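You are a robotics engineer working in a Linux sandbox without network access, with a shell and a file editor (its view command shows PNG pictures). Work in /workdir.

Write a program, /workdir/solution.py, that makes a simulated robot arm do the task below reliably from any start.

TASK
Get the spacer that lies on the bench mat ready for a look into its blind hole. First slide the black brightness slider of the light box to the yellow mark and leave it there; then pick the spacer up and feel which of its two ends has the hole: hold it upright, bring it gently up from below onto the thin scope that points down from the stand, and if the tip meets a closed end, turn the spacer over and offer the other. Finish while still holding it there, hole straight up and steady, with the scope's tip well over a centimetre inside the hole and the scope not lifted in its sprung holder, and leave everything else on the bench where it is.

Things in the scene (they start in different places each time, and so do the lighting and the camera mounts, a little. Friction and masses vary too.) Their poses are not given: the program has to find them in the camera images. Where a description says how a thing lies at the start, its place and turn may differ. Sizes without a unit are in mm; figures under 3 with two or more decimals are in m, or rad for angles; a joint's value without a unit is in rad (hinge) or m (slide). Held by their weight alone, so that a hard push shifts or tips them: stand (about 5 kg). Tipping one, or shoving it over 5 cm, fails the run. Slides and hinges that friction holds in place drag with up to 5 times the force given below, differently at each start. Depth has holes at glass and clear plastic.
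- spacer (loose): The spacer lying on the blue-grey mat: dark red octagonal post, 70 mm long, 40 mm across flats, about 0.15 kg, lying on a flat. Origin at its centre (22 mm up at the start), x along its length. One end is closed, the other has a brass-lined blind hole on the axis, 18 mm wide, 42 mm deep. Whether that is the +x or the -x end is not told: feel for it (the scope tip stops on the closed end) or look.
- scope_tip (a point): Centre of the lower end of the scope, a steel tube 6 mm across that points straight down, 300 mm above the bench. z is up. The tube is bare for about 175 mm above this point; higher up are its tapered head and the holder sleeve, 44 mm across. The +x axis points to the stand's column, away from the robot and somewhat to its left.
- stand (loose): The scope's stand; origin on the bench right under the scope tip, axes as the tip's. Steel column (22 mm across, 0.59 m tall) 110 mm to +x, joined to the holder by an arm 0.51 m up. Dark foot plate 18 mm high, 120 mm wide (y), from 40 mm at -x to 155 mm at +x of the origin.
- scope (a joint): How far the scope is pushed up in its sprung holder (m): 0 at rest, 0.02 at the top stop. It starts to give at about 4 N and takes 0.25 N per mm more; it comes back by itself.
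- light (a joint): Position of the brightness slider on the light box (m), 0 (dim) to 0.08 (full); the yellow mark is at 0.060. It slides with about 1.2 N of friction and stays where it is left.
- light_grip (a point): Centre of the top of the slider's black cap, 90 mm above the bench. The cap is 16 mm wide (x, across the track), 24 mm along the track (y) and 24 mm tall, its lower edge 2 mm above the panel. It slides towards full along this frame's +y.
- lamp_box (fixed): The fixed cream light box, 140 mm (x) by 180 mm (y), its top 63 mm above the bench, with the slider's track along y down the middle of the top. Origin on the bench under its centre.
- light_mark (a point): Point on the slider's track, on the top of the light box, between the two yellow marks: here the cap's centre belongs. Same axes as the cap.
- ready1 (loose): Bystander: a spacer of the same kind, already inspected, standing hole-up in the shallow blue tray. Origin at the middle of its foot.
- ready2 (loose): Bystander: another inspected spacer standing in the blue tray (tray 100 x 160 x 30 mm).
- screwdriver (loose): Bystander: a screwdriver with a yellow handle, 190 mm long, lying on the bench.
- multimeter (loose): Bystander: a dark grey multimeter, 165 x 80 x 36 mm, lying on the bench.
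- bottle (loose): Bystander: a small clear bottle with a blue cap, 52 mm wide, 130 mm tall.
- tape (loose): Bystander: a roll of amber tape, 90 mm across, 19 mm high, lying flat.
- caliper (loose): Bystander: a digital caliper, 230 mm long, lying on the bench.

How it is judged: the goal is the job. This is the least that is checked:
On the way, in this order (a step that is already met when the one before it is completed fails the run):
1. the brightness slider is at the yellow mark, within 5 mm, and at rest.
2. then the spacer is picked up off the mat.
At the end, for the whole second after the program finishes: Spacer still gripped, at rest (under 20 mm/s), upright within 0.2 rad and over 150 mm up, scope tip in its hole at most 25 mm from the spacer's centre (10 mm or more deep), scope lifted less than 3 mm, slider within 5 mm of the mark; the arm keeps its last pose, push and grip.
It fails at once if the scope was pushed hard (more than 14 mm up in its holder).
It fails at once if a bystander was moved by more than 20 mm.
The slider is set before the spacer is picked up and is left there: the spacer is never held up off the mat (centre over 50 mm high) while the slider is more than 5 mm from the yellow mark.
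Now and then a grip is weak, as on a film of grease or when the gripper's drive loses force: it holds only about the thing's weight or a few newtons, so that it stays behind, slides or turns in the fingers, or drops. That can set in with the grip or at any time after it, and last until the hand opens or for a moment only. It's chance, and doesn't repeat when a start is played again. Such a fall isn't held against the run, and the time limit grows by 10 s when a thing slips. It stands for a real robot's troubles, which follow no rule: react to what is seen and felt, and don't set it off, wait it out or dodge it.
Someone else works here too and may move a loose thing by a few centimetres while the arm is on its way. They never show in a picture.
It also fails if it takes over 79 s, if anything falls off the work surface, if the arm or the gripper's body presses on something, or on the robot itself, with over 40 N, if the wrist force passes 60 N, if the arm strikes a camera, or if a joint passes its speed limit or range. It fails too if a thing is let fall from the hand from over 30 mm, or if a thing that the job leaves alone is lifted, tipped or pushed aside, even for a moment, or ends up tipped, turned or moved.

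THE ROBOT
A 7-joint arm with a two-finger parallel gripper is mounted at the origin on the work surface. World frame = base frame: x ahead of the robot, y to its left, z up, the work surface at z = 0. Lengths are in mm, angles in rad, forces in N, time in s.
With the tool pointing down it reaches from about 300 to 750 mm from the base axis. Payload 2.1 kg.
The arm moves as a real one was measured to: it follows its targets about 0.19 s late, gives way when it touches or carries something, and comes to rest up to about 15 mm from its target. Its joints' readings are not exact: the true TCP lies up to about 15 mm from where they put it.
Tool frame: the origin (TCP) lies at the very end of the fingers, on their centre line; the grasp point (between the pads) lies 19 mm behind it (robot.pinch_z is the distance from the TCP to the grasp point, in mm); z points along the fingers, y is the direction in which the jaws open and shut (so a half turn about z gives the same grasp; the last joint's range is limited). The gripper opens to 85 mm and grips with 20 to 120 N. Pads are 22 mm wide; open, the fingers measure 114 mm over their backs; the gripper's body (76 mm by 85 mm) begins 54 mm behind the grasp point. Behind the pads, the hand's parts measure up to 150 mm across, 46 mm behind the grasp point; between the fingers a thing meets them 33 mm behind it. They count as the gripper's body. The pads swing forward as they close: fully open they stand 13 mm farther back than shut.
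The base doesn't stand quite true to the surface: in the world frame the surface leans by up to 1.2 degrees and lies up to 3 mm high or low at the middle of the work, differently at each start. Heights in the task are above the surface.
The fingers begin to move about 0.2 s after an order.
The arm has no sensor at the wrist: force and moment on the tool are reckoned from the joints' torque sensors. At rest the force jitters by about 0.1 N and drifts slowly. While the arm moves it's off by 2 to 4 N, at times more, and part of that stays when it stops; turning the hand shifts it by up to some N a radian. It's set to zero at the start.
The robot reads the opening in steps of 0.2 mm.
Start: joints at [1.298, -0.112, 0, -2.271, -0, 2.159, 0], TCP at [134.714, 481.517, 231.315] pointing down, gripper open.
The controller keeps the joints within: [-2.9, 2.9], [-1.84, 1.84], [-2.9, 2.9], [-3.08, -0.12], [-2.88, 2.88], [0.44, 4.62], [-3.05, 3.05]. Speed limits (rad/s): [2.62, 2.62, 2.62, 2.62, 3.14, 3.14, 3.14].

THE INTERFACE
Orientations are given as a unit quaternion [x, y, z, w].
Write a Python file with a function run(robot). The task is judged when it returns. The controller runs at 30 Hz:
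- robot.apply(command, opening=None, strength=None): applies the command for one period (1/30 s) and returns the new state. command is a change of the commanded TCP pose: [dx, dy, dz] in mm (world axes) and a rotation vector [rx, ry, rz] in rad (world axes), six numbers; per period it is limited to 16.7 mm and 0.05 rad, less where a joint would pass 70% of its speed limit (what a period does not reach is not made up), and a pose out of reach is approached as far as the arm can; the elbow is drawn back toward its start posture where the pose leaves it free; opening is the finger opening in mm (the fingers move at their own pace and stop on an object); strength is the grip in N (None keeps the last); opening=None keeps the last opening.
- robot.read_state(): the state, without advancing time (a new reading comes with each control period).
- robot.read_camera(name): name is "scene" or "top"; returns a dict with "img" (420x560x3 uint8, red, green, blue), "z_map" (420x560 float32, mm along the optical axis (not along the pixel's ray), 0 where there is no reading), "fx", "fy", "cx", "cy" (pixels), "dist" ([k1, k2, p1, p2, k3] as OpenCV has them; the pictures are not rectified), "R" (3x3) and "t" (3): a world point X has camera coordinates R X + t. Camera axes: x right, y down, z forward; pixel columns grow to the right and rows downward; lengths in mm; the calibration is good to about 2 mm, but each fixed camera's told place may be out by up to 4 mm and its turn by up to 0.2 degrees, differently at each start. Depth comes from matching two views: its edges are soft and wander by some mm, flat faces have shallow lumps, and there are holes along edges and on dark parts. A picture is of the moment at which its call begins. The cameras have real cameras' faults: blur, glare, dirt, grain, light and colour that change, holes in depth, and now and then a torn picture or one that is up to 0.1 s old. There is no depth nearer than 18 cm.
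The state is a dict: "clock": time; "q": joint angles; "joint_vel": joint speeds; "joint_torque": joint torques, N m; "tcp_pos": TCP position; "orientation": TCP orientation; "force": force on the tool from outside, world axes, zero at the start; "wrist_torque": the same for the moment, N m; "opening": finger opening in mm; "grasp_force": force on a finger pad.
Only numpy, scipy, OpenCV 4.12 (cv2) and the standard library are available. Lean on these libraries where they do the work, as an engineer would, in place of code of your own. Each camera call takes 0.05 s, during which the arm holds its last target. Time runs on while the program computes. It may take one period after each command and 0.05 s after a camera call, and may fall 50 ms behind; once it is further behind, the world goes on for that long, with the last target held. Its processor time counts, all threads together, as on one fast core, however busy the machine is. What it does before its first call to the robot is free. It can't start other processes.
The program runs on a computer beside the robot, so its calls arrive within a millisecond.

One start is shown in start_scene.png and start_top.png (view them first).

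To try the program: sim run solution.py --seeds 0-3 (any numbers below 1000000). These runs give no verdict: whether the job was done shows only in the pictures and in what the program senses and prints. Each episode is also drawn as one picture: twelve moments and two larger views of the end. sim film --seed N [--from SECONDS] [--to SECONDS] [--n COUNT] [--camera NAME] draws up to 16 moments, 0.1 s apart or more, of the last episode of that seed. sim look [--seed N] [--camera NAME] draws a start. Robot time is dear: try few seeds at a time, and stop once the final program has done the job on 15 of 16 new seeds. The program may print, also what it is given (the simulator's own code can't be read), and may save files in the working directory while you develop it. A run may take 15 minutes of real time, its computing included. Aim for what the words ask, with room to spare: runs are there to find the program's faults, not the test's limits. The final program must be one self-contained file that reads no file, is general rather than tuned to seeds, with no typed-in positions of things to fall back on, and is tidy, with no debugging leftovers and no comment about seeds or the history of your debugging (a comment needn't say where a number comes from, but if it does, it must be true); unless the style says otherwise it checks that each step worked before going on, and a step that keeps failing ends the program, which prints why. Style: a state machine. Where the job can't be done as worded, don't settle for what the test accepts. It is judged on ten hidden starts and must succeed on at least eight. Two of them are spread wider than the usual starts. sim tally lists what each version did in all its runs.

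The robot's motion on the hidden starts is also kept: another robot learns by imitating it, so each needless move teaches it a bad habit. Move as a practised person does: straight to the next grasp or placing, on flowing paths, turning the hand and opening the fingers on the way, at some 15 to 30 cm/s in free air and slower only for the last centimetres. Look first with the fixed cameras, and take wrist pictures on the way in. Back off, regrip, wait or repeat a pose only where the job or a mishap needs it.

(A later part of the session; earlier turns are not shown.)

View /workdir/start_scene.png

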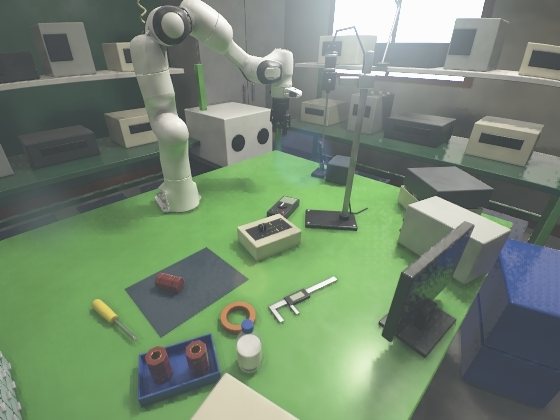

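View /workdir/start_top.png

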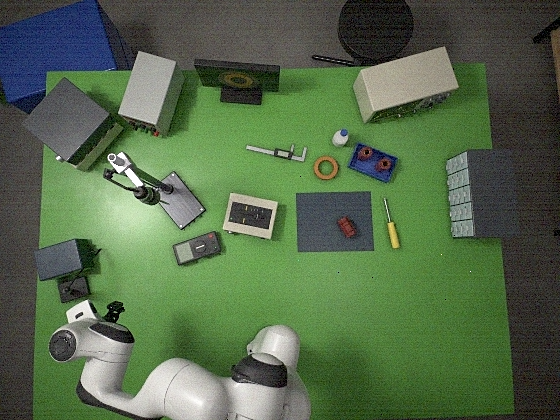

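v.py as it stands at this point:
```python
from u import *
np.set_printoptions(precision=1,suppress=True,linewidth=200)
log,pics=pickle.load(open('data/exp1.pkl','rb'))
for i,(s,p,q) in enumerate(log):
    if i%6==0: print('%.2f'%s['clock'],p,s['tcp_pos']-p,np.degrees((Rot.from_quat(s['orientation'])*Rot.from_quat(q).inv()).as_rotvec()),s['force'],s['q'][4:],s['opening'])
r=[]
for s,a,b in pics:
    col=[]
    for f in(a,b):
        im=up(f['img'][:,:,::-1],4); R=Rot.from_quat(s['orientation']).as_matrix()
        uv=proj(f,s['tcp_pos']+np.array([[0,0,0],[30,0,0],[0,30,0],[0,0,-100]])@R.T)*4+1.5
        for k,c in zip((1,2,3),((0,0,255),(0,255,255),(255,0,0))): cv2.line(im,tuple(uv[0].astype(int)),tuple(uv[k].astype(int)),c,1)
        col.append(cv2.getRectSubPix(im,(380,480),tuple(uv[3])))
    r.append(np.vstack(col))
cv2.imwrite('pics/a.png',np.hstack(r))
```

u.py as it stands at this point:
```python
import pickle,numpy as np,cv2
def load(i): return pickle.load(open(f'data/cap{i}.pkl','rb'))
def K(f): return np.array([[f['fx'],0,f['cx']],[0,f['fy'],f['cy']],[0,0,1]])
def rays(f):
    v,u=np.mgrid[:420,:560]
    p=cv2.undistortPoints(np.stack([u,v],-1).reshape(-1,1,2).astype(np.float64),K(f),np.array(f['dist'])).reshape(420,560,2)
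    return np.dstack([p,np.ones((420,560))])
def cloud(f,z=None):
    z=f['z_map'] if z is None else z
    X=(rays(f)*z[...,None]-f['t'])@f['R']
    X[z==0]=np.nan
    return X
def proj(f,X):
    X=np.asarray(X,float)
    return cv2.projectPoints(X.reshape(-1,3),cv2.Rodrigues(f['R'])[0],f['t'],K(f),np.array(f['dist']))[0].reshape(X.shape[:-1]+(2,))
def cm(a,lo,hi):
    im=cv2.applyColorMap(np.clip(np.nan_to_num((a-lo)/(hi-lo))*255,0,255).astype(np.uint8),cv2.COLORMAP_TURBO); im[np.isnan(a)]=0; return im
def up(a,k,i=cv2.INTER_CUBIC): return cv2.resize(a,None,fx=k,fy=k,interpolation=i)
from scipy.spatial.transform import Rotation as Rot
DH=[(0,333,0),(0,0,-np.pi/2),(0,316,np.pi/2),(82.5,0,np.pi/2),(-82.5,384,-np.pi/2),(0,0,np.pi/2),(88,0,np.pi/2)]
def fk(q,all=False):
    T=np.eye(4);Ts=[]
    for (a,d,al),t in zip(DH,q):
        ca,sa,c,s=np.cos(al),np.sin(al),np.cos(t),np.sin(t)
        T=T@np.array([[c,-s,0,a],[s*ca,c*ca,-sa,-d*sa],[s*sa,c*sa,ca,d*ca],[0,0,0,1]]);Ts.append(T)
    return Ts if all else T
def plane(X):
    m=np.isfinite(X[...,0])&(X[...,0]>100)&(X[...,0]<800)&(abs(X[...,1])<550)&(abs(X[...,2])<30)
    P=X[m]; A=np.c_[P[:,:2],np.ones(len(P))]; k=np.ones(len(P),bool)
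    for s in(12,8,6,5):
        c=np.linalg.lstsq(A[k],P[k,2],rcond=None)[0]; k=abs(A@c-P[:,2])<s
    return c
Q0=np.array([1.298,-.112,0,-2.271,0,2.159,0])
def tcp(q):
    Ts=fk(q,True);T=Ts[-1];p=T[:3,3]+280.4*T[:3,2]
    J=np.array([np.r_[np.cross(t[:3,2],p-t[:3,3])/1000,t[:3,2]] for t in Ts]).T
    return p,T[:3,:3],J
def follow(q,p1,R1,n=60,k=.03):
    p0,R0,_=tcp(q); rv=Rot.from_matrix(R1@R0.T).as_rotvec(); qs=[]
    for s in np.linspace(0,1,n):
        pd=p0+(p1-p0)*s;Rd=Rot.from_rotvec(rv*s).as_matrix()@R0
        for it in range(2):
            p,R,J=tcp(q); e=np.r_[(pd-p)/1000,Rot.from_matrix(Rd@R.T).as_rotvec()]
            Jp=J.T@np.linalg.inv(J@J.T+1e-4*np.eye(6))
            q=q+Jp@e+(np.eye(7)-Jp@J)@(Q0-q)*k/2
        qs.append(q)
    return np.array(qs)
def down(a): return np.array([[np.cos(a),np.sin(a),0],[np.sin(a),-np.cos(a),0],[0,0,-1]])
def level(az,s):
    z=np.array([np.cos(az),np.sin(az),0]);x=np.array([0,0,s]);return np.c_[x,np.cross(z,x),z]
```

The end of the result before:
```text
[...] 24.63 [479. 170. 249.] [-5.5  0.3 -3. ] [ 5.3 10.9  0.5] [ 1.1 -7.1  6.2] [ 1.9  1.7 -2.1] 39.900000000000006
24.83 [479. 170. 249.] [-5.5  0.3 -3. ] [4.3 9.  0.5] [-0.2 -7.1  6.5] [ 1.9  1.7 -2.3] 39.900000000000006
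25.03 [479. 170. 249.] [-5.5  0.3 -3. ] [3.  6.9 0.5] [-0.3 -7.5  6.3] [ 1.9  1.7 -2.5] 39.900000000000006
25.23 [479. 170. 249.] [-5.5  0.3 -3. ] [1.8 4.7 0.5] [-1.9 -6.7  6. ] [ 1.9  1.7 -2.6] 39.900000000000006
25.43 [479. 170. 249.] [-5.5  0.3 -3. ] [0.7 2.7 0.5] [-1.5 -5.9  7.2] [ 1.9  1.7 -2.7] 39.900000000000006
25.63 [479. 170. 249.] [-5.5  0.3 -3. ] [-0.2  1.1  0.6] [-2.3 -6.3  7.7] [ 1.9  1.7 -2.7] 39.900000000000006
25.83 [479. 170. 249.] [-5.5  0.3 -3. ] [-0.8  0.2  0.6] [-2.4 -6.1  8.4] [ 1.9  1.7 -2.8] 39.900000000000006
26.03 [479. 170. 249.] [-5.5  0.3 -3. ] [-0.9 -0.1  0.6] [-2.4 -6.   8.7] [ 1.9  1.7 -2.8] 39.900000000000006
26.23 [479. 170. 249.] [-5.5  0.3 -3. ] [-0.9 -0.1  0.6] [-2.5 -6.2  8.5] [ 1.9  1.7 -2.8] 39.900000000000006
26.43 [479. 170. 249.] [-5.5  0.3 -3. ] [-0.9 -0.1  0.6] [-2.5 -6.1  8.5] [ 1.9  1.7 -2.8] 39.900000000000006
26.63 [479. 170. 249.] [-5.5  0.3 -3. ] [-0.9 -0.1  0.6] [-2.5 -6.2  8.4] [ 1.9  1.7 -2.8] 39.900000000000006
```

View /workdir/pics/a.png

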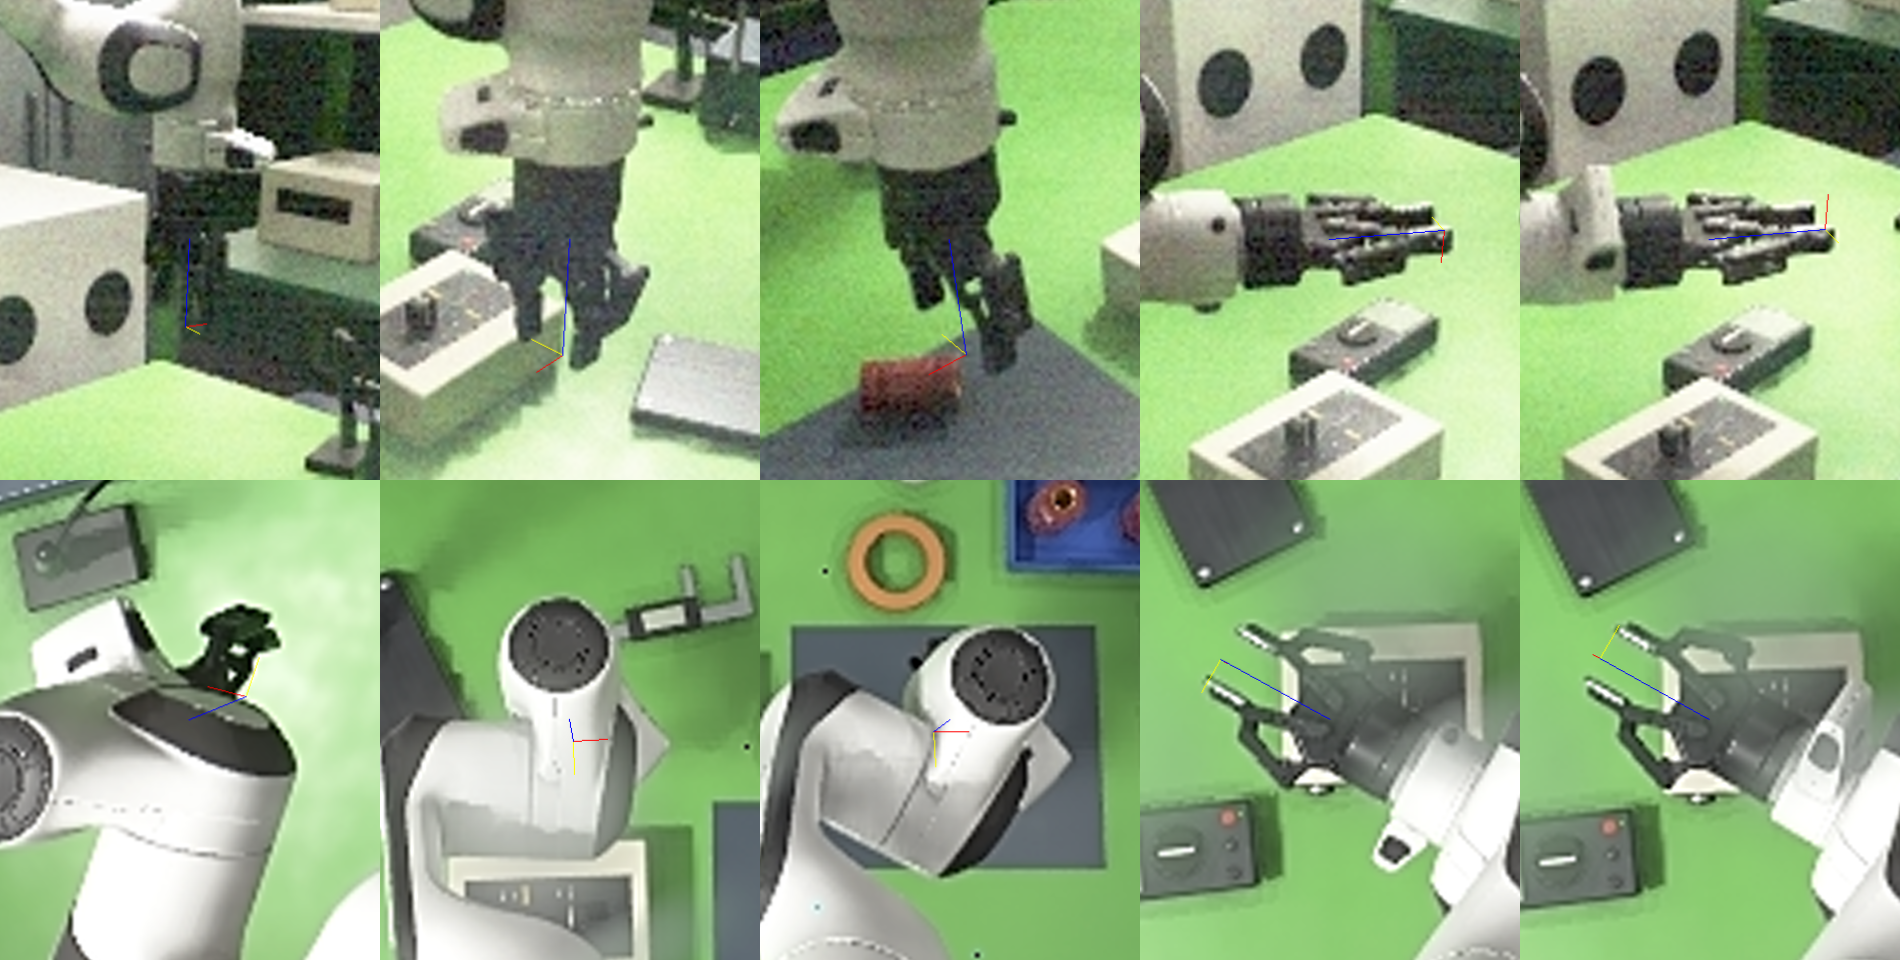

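```bash
cd /workdir; cat > v.py <<'E'
from u import *
B=[(604,38),(454,49),(536,89),(445,52),(640,-7),(557,104),(560,-34),(430,57)]
A=[];C=[];Sp=[]
for i in range(8):
    d=load(i); f=d['scene'][0]; print(i,f['t'].round())
    im=np.mean([f['img'] for f in d['scene']],0).astype(np.uint8)[:,:,::-1]
    u,v=proj(f,[*B[i],75]).astype(int); g=(255*(im/255.)**.6).astype(np.uint8)
    A.append(up(g[v-18:v+18,u-22:u+22],10,cv2.INTER_NEAREST))
    X=cloud(f); r=im[...,2].astype(int)-im[...,1]; m=(r>20)&(X[...,0]<570)&(X[...,0]>350)&(X[...,1]<-100)&(X[...,1]>-330)&(X[...,2]>10)
    v,u=np.median(np.argwhere(m),0).astype(int); C.append(up(g[v-18:v+18,u-22:u+22],10,cv2.INTER_NEAREST))
cv2.imwrite('pics/a.png',np.vstack([np.hstack(A[:4]),np.hstack(A[4:]),np.hstack(C[:4]),np.hstack(C[4:])]))
E
python3 v.py
```

View /workdir/pics/a.png

```text
0 [-351.  -67. 1263.]
1 [-344.  -53. 1263.]
2 [-368.  -15. 1250.]
3 [-356.  -44. 1255.]
4 [-349.   -5. 1262.]
5 [-369.  -20. 1257.]
6 [-371.  -37. 1254.]
7 [-361.  -27. 1235.]
```

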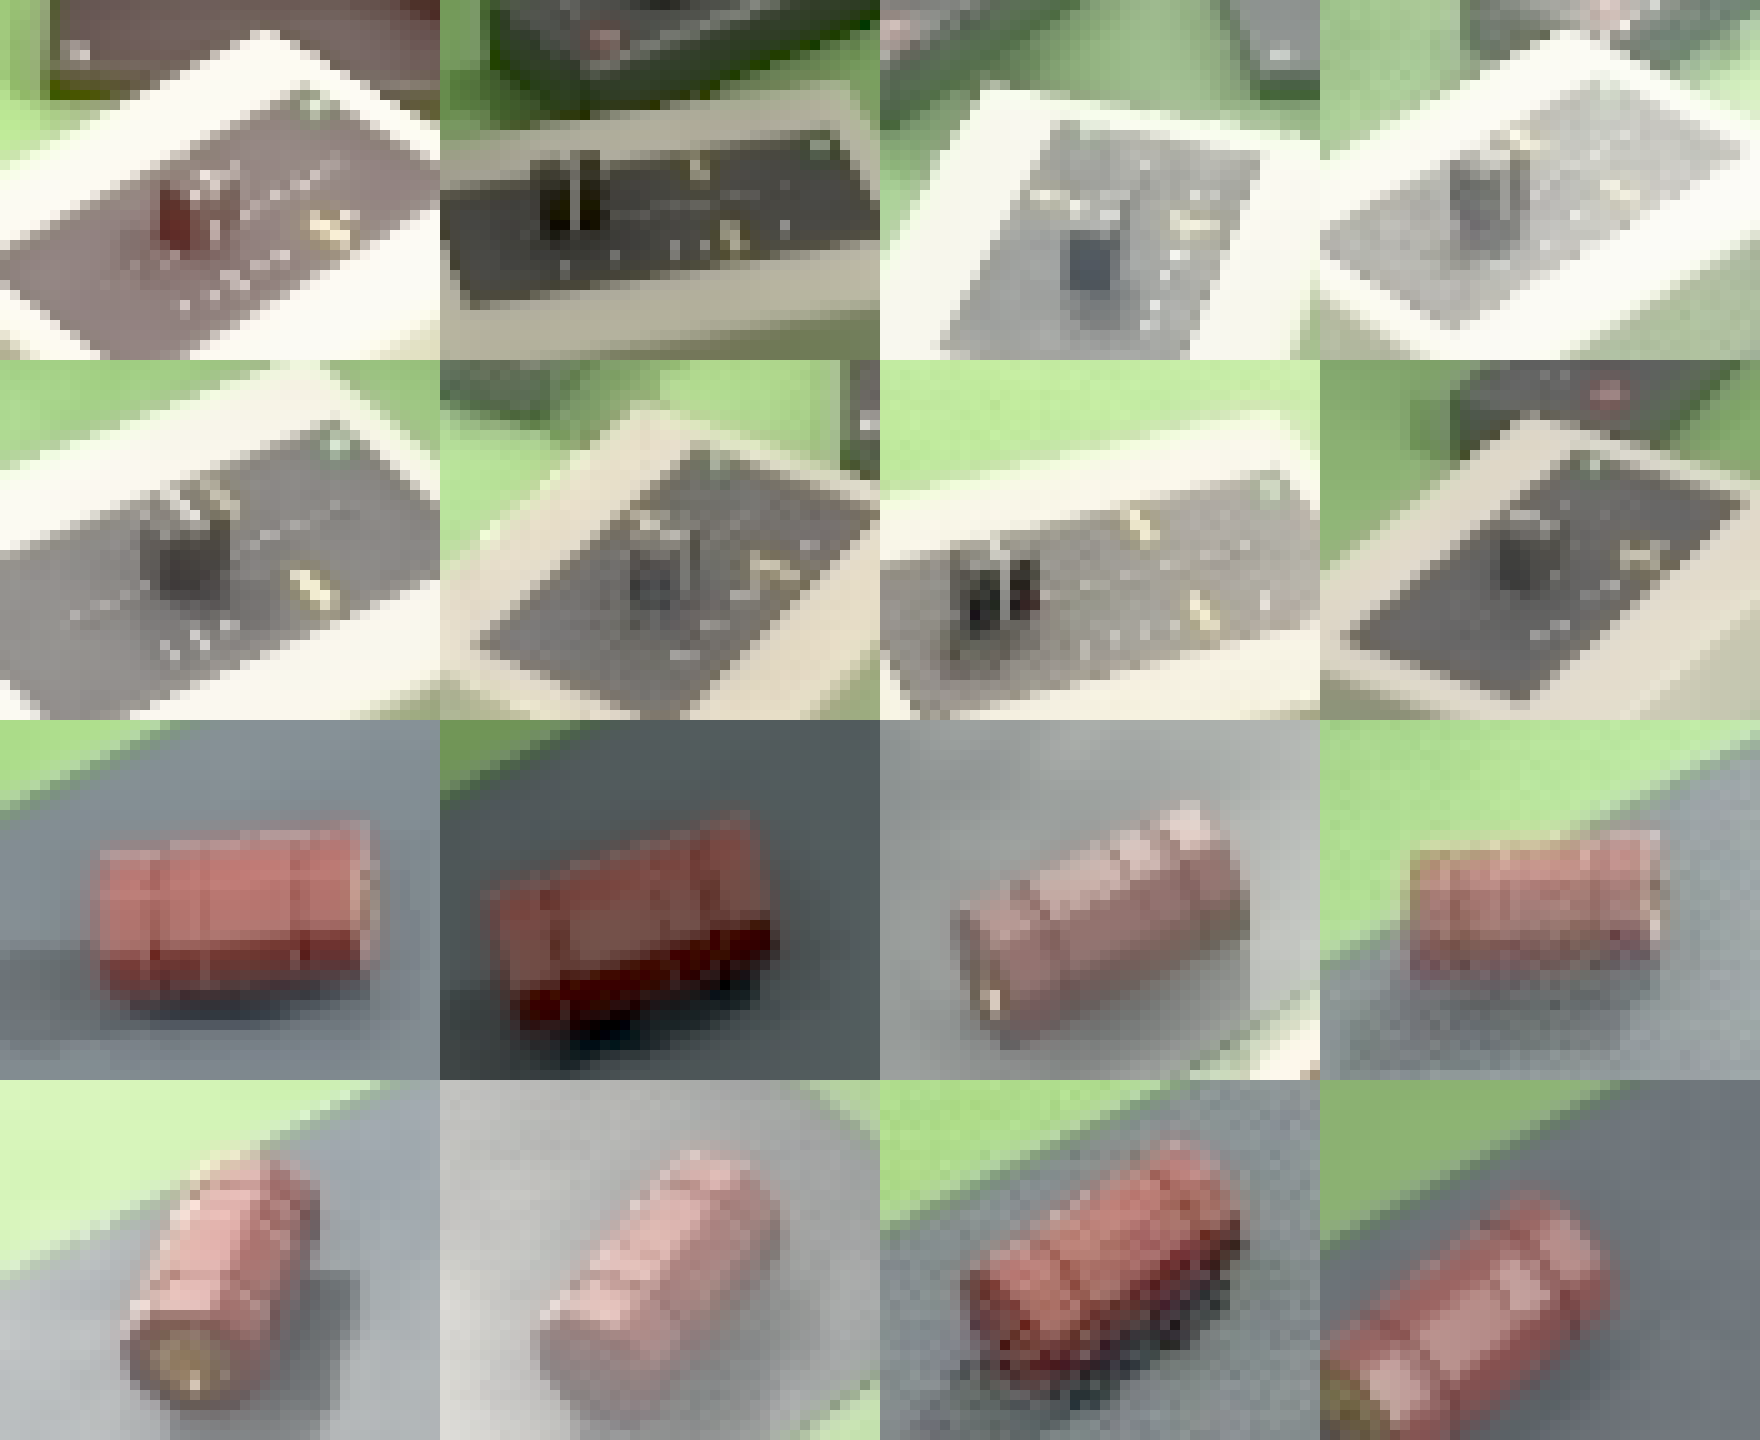

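```bash
cd /workdir; cat > vis.py <<'E'
from collections import namedtuple
from functools import lru_cache

import cv2
import numpy as np
from scipy import ndimage
from scipy.spatial.transform import Rotation

cv2.setNumThreads(1)

# ---------------------------------------------------------------- geometry
X, Y, Z = np.eye(3)


def turn(rotvec):
    return cv2.Rodrigues(np.asarray(rotvec, float))[0]


def rotvec_of(R):
    return Rotation.from_matrix(R).as_rotvec()


def unit(v):
    return v / np.linalg.norm(v, axis=-1, keepdims=True)


class Pose(namedtuple("Pose", "R p")):
    """A frame in the world: axes in the columns of R, origin p."""

    def world(self, local):
        return np.asarray(local) @ self.R.T + self.p

    def local(self, world):
        return (np.asarray(world) - self.p) @ self.R

    def child(self, p=(0, 0, 0), R=np.eye(3)):
        return Pose(self.R @ R, self.world(p))


class Prism:
    """A convex solid: a counter-clockwise outline in x, y, drawn out from z0 to z1."""

    def __init__(self, outline, z0, z1):
        outline = np.asarray(outline, float)
        n = len(outline)
        low, high = np.c_[outline, np.full(n, z0)], np.c_[outline, np.full(n, z1)]
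        i, j = np.arange(n), np.roll(np.arange(n), -1)
        self.normals = np.r_[unit(np.cross(low[j] - low, Z)), [-Z, Z]]
        self.offsets = np.r_[np.sum(self.normals[:n] * low, 1), -z0, z1]
        self.starts, self.ends = np.r_[low, high, low], np.r_[low[j], high[j], high]
        self.faces = np.c_[np.r_[i, i, i], np.r_[np.full(n, n), np.full(n, n + 1), i - 1 + n * (i == 0)]]
        self.centre = np.r_[outline.mean(0), (z0 + z1) / 2]

    def silhouette(self, eye, spacing):
        """Points on the outline seen from eye, and the outward normals there."""
        front = self.normals @ eye > self.offsets
        rim = front[self.faces[:, 0]] != front[self.faces[:, 1]]
        a, d = self.starts[rim], self.ends[rim] - self.starts[rim]
        out = unit(np.cross(d, a - eye))
        out *= np.sign(np.sum(out * (a - self.centre), 1))[:, None]
        seen = np.linalg.norm(np.cross(d, unit(a - eye)), axis=1)
        count = np.ceil(seen / spacing).astype(int)
        edge = np.repeat(np.arange(len(a)), count)
        along = (np.arange(len(edge)) - np.repeat(np.cumsum(count) - count, count) + 0.5) / count[edge]
        return a[edge] + d[edge] * along[:, None], out[edge]

    def hides(self, points, eye, margin):
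        """Which of the points have this solid, grown by margin, between them and the eye."""
        gap = self.offsets + margin - points @ self.normals.T
        rate = (eye - points) @ self.normals.T + 1e-9
        cut = gap / rate
        return np.where(rate < 0, cut, 0).max(1).clip(0) < np.where(rate > 0, cut, 1).min(1)


def block(x0, x1, y0, y1, z0, z1):
    return Prism([(x0, y0), (x1, y0), (x1, y1), (x0, y1)], z0, z1)


def post(width, z0, z1, x=0.0, sides=16):
    a = (np.arange(sides) + 0.5) * 2 * np.pi / sides
    return Prism(np.c_[np.cos(a), np.sin(a)] * width / 2 / np.cos(np.pi / sides) + (x, 0), z0, z1)


# ---------------------------------------------------------------- pictures
@lru_cache(maxsize=None)
def pixel_rays(fx, fy, cx, cy, dist, shape):
    """For each pixel, the point of its ray at unit depth, in camera axes."""
    K = np.array([[fx, 0, cx], [0, fy, cy], [0, 0, 1]])
    uv = np.dstack(np.meshgrid(np.arange(shape[1]), np.arange(shape[0]))).astype(np.float32)
    xy = cv2.undistortPoints(uv.reshape(-1, 1, 2), K, np.array(dist)).reshape(*shape, 2)
    return np.dstack([xy, np.ones(shape, np.float32)])


class View:
    """What one camera shows, merged from one or more frames of a still scene."""

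    def __init__(self, frames, shift=(0.0, 0.0)):
        f = frames[0]
        images = [g["img"] for g in frames]
        if len(images) == 3:
            a, b, c = images
            images = [np.maximum(np.minimum(a, b), np.minimum(np.maximum(a, b), c))]
        self.img = sum(i.astype(np.float32) for i in images) / len(images)
        readings = sum((g["z_map"] > 0).astype(np.float32) for g in frames)
        self.depth = sum(g["z_map"] for g in frames) / np.maximum(readings, 1)
        self.K = np.array([[f["fx"], 0, f["cx"]], [0, f["fy"], f["cy"]], [0, 0, 1]])
        self.dist, self.R, self.t = (np.asarray(f[k], float) for k in ("dist", "R", "t"))
        self.rays = pixel_rays(f["fx"], f["fy"], f["cx"], f["cy"], tuple(self.dist), self.depth.shape)
        self.eye = -self.R.T @ self.t
        self.shift = np.array(shift, float)  # pixels: makes up for the error of the camera's told pose

    def project(self, points, slopes=False):
        """Pixels of world points, and if asked their derivatives by the points."""
        uv, jac = cv2.projectPoints(np.reshape(points, (-1, 3)) @ self.R.T + self.t,
                                    np.zeros(3), np.zeros(3), self.K, self.dist)
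        uv = uv[:, 0] + self.shift
        return (uv, jac[:, 3:6].reshape(-1, 2, 3) @ self.R) if slopes else uv

    def directions(self, uv):
        """World directions, of unit depth, of the rays through the pixels."""
        xy = cv2.undistortPoints((uv - self.shift).reshape(-1, 1, 2), self.K, self.dist)[:, 0]
        return np.c_[xy, np.ones(len(xy))] @ self.R

    def cloud(self, mask):
        """World points of the masked pixels that have depth, and the mask of those."""
        mask = mask & (self.depth > 0)
        rays = self.rays[mask] - np.r_[self.shift / self.K.diagonal()[:2], 0]
        return rays * self.depth[mask, None] @ self.R + self.eye, mask

    def colours(self, uv):
        uv = np.atleast_2d(uv).astype(np.float32)
        grid = uv if uv.ndim == 3 else uv[None]
        return cv2.remap(self.img, grid, None, cv2.INTER_LINEAR,
                         borderMode=cv2.BORDER_REPLICATE).reshape(*uv.shape[:-1], 3)


def colour_step(change):
    return np.linalg.norm(change, axis=-1) / np.sqrt(3)


def end_of_red(change):
    return np.maximum(change[..., 1] - change[..., 0], 0)


def find_edges(view, uv, normal, reach, strength):
    """Along each normal, how far off the best edge lies (pixels) and how strong it is."""
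    offsets = np.arange(-reach - 1, reach + 1.25, 0.5)
    line = uv[:, None] + offsets[:, None] * normal[:, None]
    side = (normal[:, ::-1] * (0.8, -0.8))[:, None]
    profile = (view.colours(line - side) + view.colours(line) + view.colours(line + side)) / 3
    edge, offsets = strength(profile[:, 2:] - profile[:, :-2]), offsets[1:-1]
    before, here, after = edge[:, :-2], edge[:, 1:-1], edge[:, 2:]
    offsets = offsets[1:-1]
    peak = (here >= before) & (here > after)
    merit = peak * np.sqrt(here) * np.exp(-0.5 * (offsets / reach) ** 2)
    pick = np.arange(len(uv)), merit.argmax(1)
    bend = np.minimum(before[pick] - 2 * here[pick] + after[pick], -1e-3)
    fine = np.clip(0.25 * (before[pick] - after[pick]) / bend, -0.25, 0.25)
    return offsets[pick[1]] + fine, here[pick] * peak[pick]


def outline_in(view, solids, pose, screens, spacing):
    """Silhouette points and normals, in the model's frame, that nothing known hides."""
    eye = pose.local(view.eye)
    parts = [s.silhouette(eye, spacing) for s in solids]
    points, normals = (np.concatenate(p) for p in zip(*parts))
    owner = np.repeat(np.arange(len(solids)), [len(p) for p, _ in parts])
    hidden = np.zeros(len(points), bool)
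    for i, solid in enumerate(solids):
        hidden |= solid.hides(points, eye, 0.3) & (owner != i)
    for solid, frame in screens:
        hidden |= solid.hides(frame.local(pose.world(points)), frame.local(view.eye), 3.0)
    return points[~hidden], normals[~hidden]


def fit_outline(views, solids, guess, slack, reaches, shift_slack=1e-3, screens=(),
                strength=colour_step, spacing=7.0):
    """Move a model until its silhouettes lie on the pictures' edges.

    slack is how far the guess may be out along (mm) and about (rad) its own axes, shift_slack how
    far each view may be shifted (pixels), reaches the search width of each round (pixels), screens
    the (solid, pose) pairs that may stand in front. Returns the pose and the share of the outline
    that found an edge.
    """
    prior = 1 / np.r_[slack, [shift_slack] * 2 * len(views)]
    pose, total = guess, np.zeros(len(prior))
    for reach in reaches:
        rows, misses, trust = [], [], []
        for k, view in enumerate(views):
            points, normals = outline_in(view, solids, pose, screens, spacing)
            if len(points) == 0:
                continue
            uv, slopes = view.project(pose.world(points), slopes=True)
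            slopes = slopes @ pose.R
            normal = unit(np.einsum("nij,nj->ni", np.linalg.pinv(slopes).transpose(0, 2, 1), normals))
            miss, edge = find_edges(view, uv, normal, reach, strength)
            pull = np.einsum("ni,nij->nj", normal, slopes)
            row = np.zeros((len(uv), len(prior)))
            row[:, :6] = np.c_[pull, np.cross(points, pull)]
            row[:, 6 + 2 * k:8 + 2 * k] = normal
            rows.append(row)
            misses.append(miss)
            trust.append(edge ** 2 / (edge ** 2 + 8.0 ** 2))
        if not rows:
            return guess, 0.0
        A, miss, trust = np.concatenate(rows), np.concatenate(misses), np.concatenate(trust)
        step = np.zeros(len(prior))
        for scale in np.geomspace(reach, max(reach / 6, 0.4), 5):
            w = trust / (1 + ((miss - A @ step) / scale) ** 2) ** 2 / 0.7 ** 2
            step = np.linalg.solve((A.T * w) @ A + np.diag(prior ** 2), (A.T * w) @ miss - prior ** 2 * total)
        total += step
        pose = pose.child(step[:3], turn(step[3:6]))
        for k, view in enumerate(views):
            view.shift += step[6 + 2 * k:8 + 2 * k]
    return pose, np.mean((abs(miss - A @ step) < 0.8) & (trust > 0.3))


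# ---------------------------------------------------------------- the things
BOX_TOP, PANEL_TOP = 63.0, 64.0
PANEL = block(-38, 38, -74, 74, BOX_TOP, PANEL_TOP)
BOX = [PANEL, block(-70, 70, -90, 90, BOX_TOP - 1, BOX_TOP)]
STAND = [block(-40, 155, -60, 60, 0, 18), post(22, 35, 590, x=110), post(44, 480, 540),
         post(34, 540, 595), block(90, 130, -20, 20, 490, 530), block(30, 90, -11, 11, 500, 520)]


def within_reach(points):
    r = np.hypot(points[:, 0], points[:, 1])
    return (r > 250) & (r < 900) & (points[:, 0] > 150)


def find_bench(views):
    """The work surface as a frame whose z is its normal."""
    planes = []
    for view in views:
        sparse = np.zeros(view.depth.shape, bool)
        sparse[::3, ::3] = True
        points, _ = view.cloud(sparse)
        points = points[within_reach(points) & (abs(points[:, 2]) < 30)]
        A = np.c_[points[:, :2], np.ones(len(points))]
        flat = np.ones(len(points), bool)
        for band in (12, 8, 6, 5):
            plane = np.linalg.lstsq(A[flat], points[flat, 2], rcond=None)[0]
            flat = abs(A @ plane - points[:, 2]) < band
        planes.append(plane)
    a, b, c = np.mean(planes, 0)
    return Pose(turn([b, -a, 0]), c * Z)


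def footprints(points, cell):
    """Split points into the groups that hang together when seen from above."""
    if len(points) == 0:
        return []
    ij = ((points[:, :2] - points[:, :2].min(0)) / cell).astype(int)
    grid = np.zeros(ij.max(0) + 1, bool)
    grid[tuple(ij.T)] = True
    labels, n = ndimage.label(grid, np.ones((3, 3)))
    label = labels[tuple(ij.T)]
    return [points[label == k] for k in range(1, n + 1)]


def long_axis(points):
    """Centre, heading of the long side, length and width of the rectangle round the points."""
    centre, (a, b), angle = cv2.minAreaRect(points[:, :2].astype(np.float32))
    return np.array(centre), np.radians(angle + 90 * (b > a)), max(a, b), min(a, b)


def layer(view, bench, low, high, mask=True):
    """The view's points between two heights, in the bench's frame."""
    up = view.rays @ (view.R @ bench.R[:, 2]).astype(np.float32)
    height = bench.local(view.eye)[2] + up * view.depth
    points, _ = view.cloud((height > low) & (height < high) & mask)
    return bench.local(points[within_reach(points)])


def find_box(top, scene, bench):
    best, best_share = None, 0.5
    for group in footprints(layer(top, bench, BOX_TOP - 10, BOX_TOP + 10), 5):
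        centre, heading, length, width = long_axis(group)
        if abs(length - 180) > 30 or abs(width - 140) > 30:
            continue
        guess = bench.child([*centre, 0], turn(Z * (heading - np.pi / 2)))
        pose, share = fit_outline([top], BOX, guess, (20, 20, .01, 1e-4, 1e-4, .3), (4, 2))
        if share > best_share:
            best, best_share = pose, share
    if best is None:
        return None
    best, share = fit_outline([top, scene], BOX, best, (20, 20, 2, .002, .002, .1), (4, 2, 1.5), shift_slack=1.0)
    return best, share


def find_stand(top, scene, bench):
    """The stand is known by its arm, which nothing else on the bench matches in height and size."""
    for group in footprints(layer(top, bench, 495, 600), 8):
        if len(group) < 100:
            continue
        centre, heading, length, width = long_axis(group)
        print('   ',centre,heading,length,width)
        if abs(length - 155) > 45 or width > 110:
            continue
        middle = np.median(group[:, :2], 0)
        along = np.linalg.svd(group[:, :2] - middle, full_matrices=False)[2][0]
        along *= np.sign(along @ middle)
        s = (group[:, :2] - middle) @ along
        origin = middle + along * (np.percentile(s, [2, 98]).mean() - 55)
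        guess = bench.child([*origin, 0], turn(Z * np.arctan2(along[1], along[0])))
        pose, _ = fit_outline([top], STAND, guess, (20, 20, .01, 1e-4, 1e-4, .3), (7, 4))
        pose, share = fit_outline([top, scene], STAND, pose, (20, 20, 2, .004, .004, .1), (3, 2, 1.5), shift_slack=1.0)
        print('   guess err',pose.local(guess.p),rotvec_of(pose.R.T@guess.R))
        return pose, share
E
cat > dv.py <<'E'
import pickle,time,numpy as np,cv2
np.set_printoptions(precision=2,suppress=True,linewidth=200)
def overlay(S,view,solids,pose,size,k=4,screens=(),centre=None):
    pts,_=S.outline_in(view,solids,pose,screens,5); uv=view.project(pose.world(pts))
    im=cv2.resize((255*(view.img/255)**.7).astype(np.uint8)[:,:,::-1],None,fx=k,fy=k,interpolation=cv2.INTER_CUBIC)
    uv=(uv+.5)*k-.5
    for p in uv: cv2.circle(im,tuple(np.round(p*8).astype(int)),6,(255,0,255),-1,cv2.LINE_AA,3)
    c=(uv.min(0)+uv.max(0))/2 if centre is None else (view.project(centre)[0]+.5)*k
    return cv2.getRectSubPix(im,size,tuple(map(float,np.round(c))))
def sheet(ims,n,name):
    ims=list(ims)
    while len(ims)%n: ims.append(ims[0]*0)
    cv2.imwrite('pics/'+name+'.png',np.vstack([np.hstack(ims[i:i+n]) for i in range(0,len(ims),n)]))
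E
cat > v.py <<'E'
from dv import *
import vis as S
A=[];B=[]
for i in range(8):
    d=pickle.load(open(f'data/cap{i}.pkl','rb')); t=time.time()
    top,sc=S.View(d['top'][:3]),S.View(d['scene'][:3]); bench=S.find_bench([top,sc]); t1=time.time()
    box,sh=S.find_box(top,sc,bench); t2=time.time(); print(i,'box',bench.local(box.p),sh,top.shift,sc.shift)
    st,sh=S.find_stand(top,sc,bench); t3=time.time(); print(i,'stand',bench.local(st.p),S.rotvec_of(bench.R.T@st.R)*57.3,sh,top.shift,sc.shift,np.diff([t,t1,t2,t3]))
    A.append(overlay(S,top,S.STAND,st,(450,450))); B.append(overlay(S,sc,S.STAND+[S.post(6,300,475)],st,(420,700),7,centre=st.world([40,0,470])))
sheet(A,4,'a');sheet(B,4,'b')
E
python3 v.py
```

View /workdir/pics/a.png

View /workdir/pics/b.png

```text
0 box [607.92  38.33  -1.67] 0.9758064516129032 [0.56 0.08] [0.14 0.78]
    [175.24 444.27] 1.5676311598393373 168.69009399414062 27.52680778503418
   guess err [ 6.27  6.19 -2.  ] [-0.    0.   -0.08]
0 stand [176.83 372.82   1.99] [ 0.05  0.04 90.7 ] 0.26037735849056604 [0.82 0.39] [ 0.6 -1.1] [0.06 0.01 0.02]
1 box [451.19  48.48  -0.62] 0.9449152542372882 [ 0.17 -0.59] [-0.35 -0.11]
    [166.94 448.73] 1.5462121541401572 155.94432067871094 32.011234283447266
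   guess err [3.03 6.71 0.76] [ 0.    0.   -0.04]
1 stand [165.23 386.74  -0.76] [-0.04 -0.11 87.25] 0.30206378986866794 [ 0.5 -0.4] [0.59 0.32] [0.01 0.01 0.02]
2 box [536.11  87.33  -1.81] 0.9873949579831933 [-0.34  0.03] [-0.12  1.07]
    [151.91 448.42] 1.5552285523267293 160.84877014160156 25.290159225463867
   guess err [ 0.69 -0.25 -0.48] [-0.    0.   -0.02]
2 stand [146.3  384.37   0.48] [ 0.09  0.07 87.65] 0.21910112359550563 [-0.41  0.18] [-0.2   0.59] [0.01 0.01 0.02]
3 box [440.92  52.22  -0.37] 0.9596774193548387 [-0.02 -0.69] [-0.63 -0.4 ]
    [163.13 446.79] 1.5602110604101587 168.31027221679688 29.341093063354492
   guess err [4.88 5.27 0.32] [ 0.   -0.   -0.07]
3 stand [162.01 380.48  -0.31] [-0.02  0.01 89.99] 0.27715355805243447 [ 0.2  -0.58] [-0.23 -0.21] [0.01 0.01 0.02]
4 box [633.92  -7.69  -1.24] 0.9793388429752066 [-0.2  -0.84] [-0.38  0.64]
    [157.83 449.43] 1.5719229066139124 171.59719848632812 29.9033203125
   guess err [-1.4   2.93 -0.43] [ 0.    0.   -0.02]
4 stand [155.12 385.36   0.43] [-0.04 -0.18 87.96] 0.22201492537313433 [-0.58 -1.33] [-0.84  0.41] [0.01 0.01 0.02]
5 box [558.16 107.1   -0.58] 0.9914529914529915 [0.2  0.06] [ 0.46 -0.24]
    [155.23 442.77] 1.5726773126614446 157.93753051757812 25.280244827270508
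   guess err [-0.4   2.65  0.5 ] [-0.    0.   -0.04]
5 stand [153.65 383.84  -0.5 ] [ 0.05  0.03 89.6 ] 0.31985294117647056 [0.18 0.26] [0.55 0.19] [0.01 0.01 0.02]
6 box [558.87 -30.45  -1.26] 0.9920318725099602 [ 0.4  -0.36] [-0.1   0.78]
    [164.07 452.25] 1.56621981761965 154.6519012451172 29.868083953857422
   guess err [ 1.67  8.98 -0.2 ] [ 0.    0.   -0.08]
6 stand [166.56 391.78   0.21] [-0.04 -0.06 91.28] 0.31568998109640833 [ 0.23 -0.52] [-0.31  0.82] [0.01 0.01 0.02]
7 box [432.65  58.79  -0.6 ] 0.9752066115702479 [ 0.7  -0.32] [ 0.09 -0.15]
    [168.47 454.75] 1.5675741681920097 167.9736785888672 26.326616287231445
   guess err [-2.73  2.29  0.1 ] [ 0.    0.   -0.03]
7 stand [164.15 393.99  -0.1 ] [-0.02 -0.07 87.07] 0.23277467411545624 [ 0.16 -1.03] [-0.99  0.14] [0.01 0.01 0.02]
```

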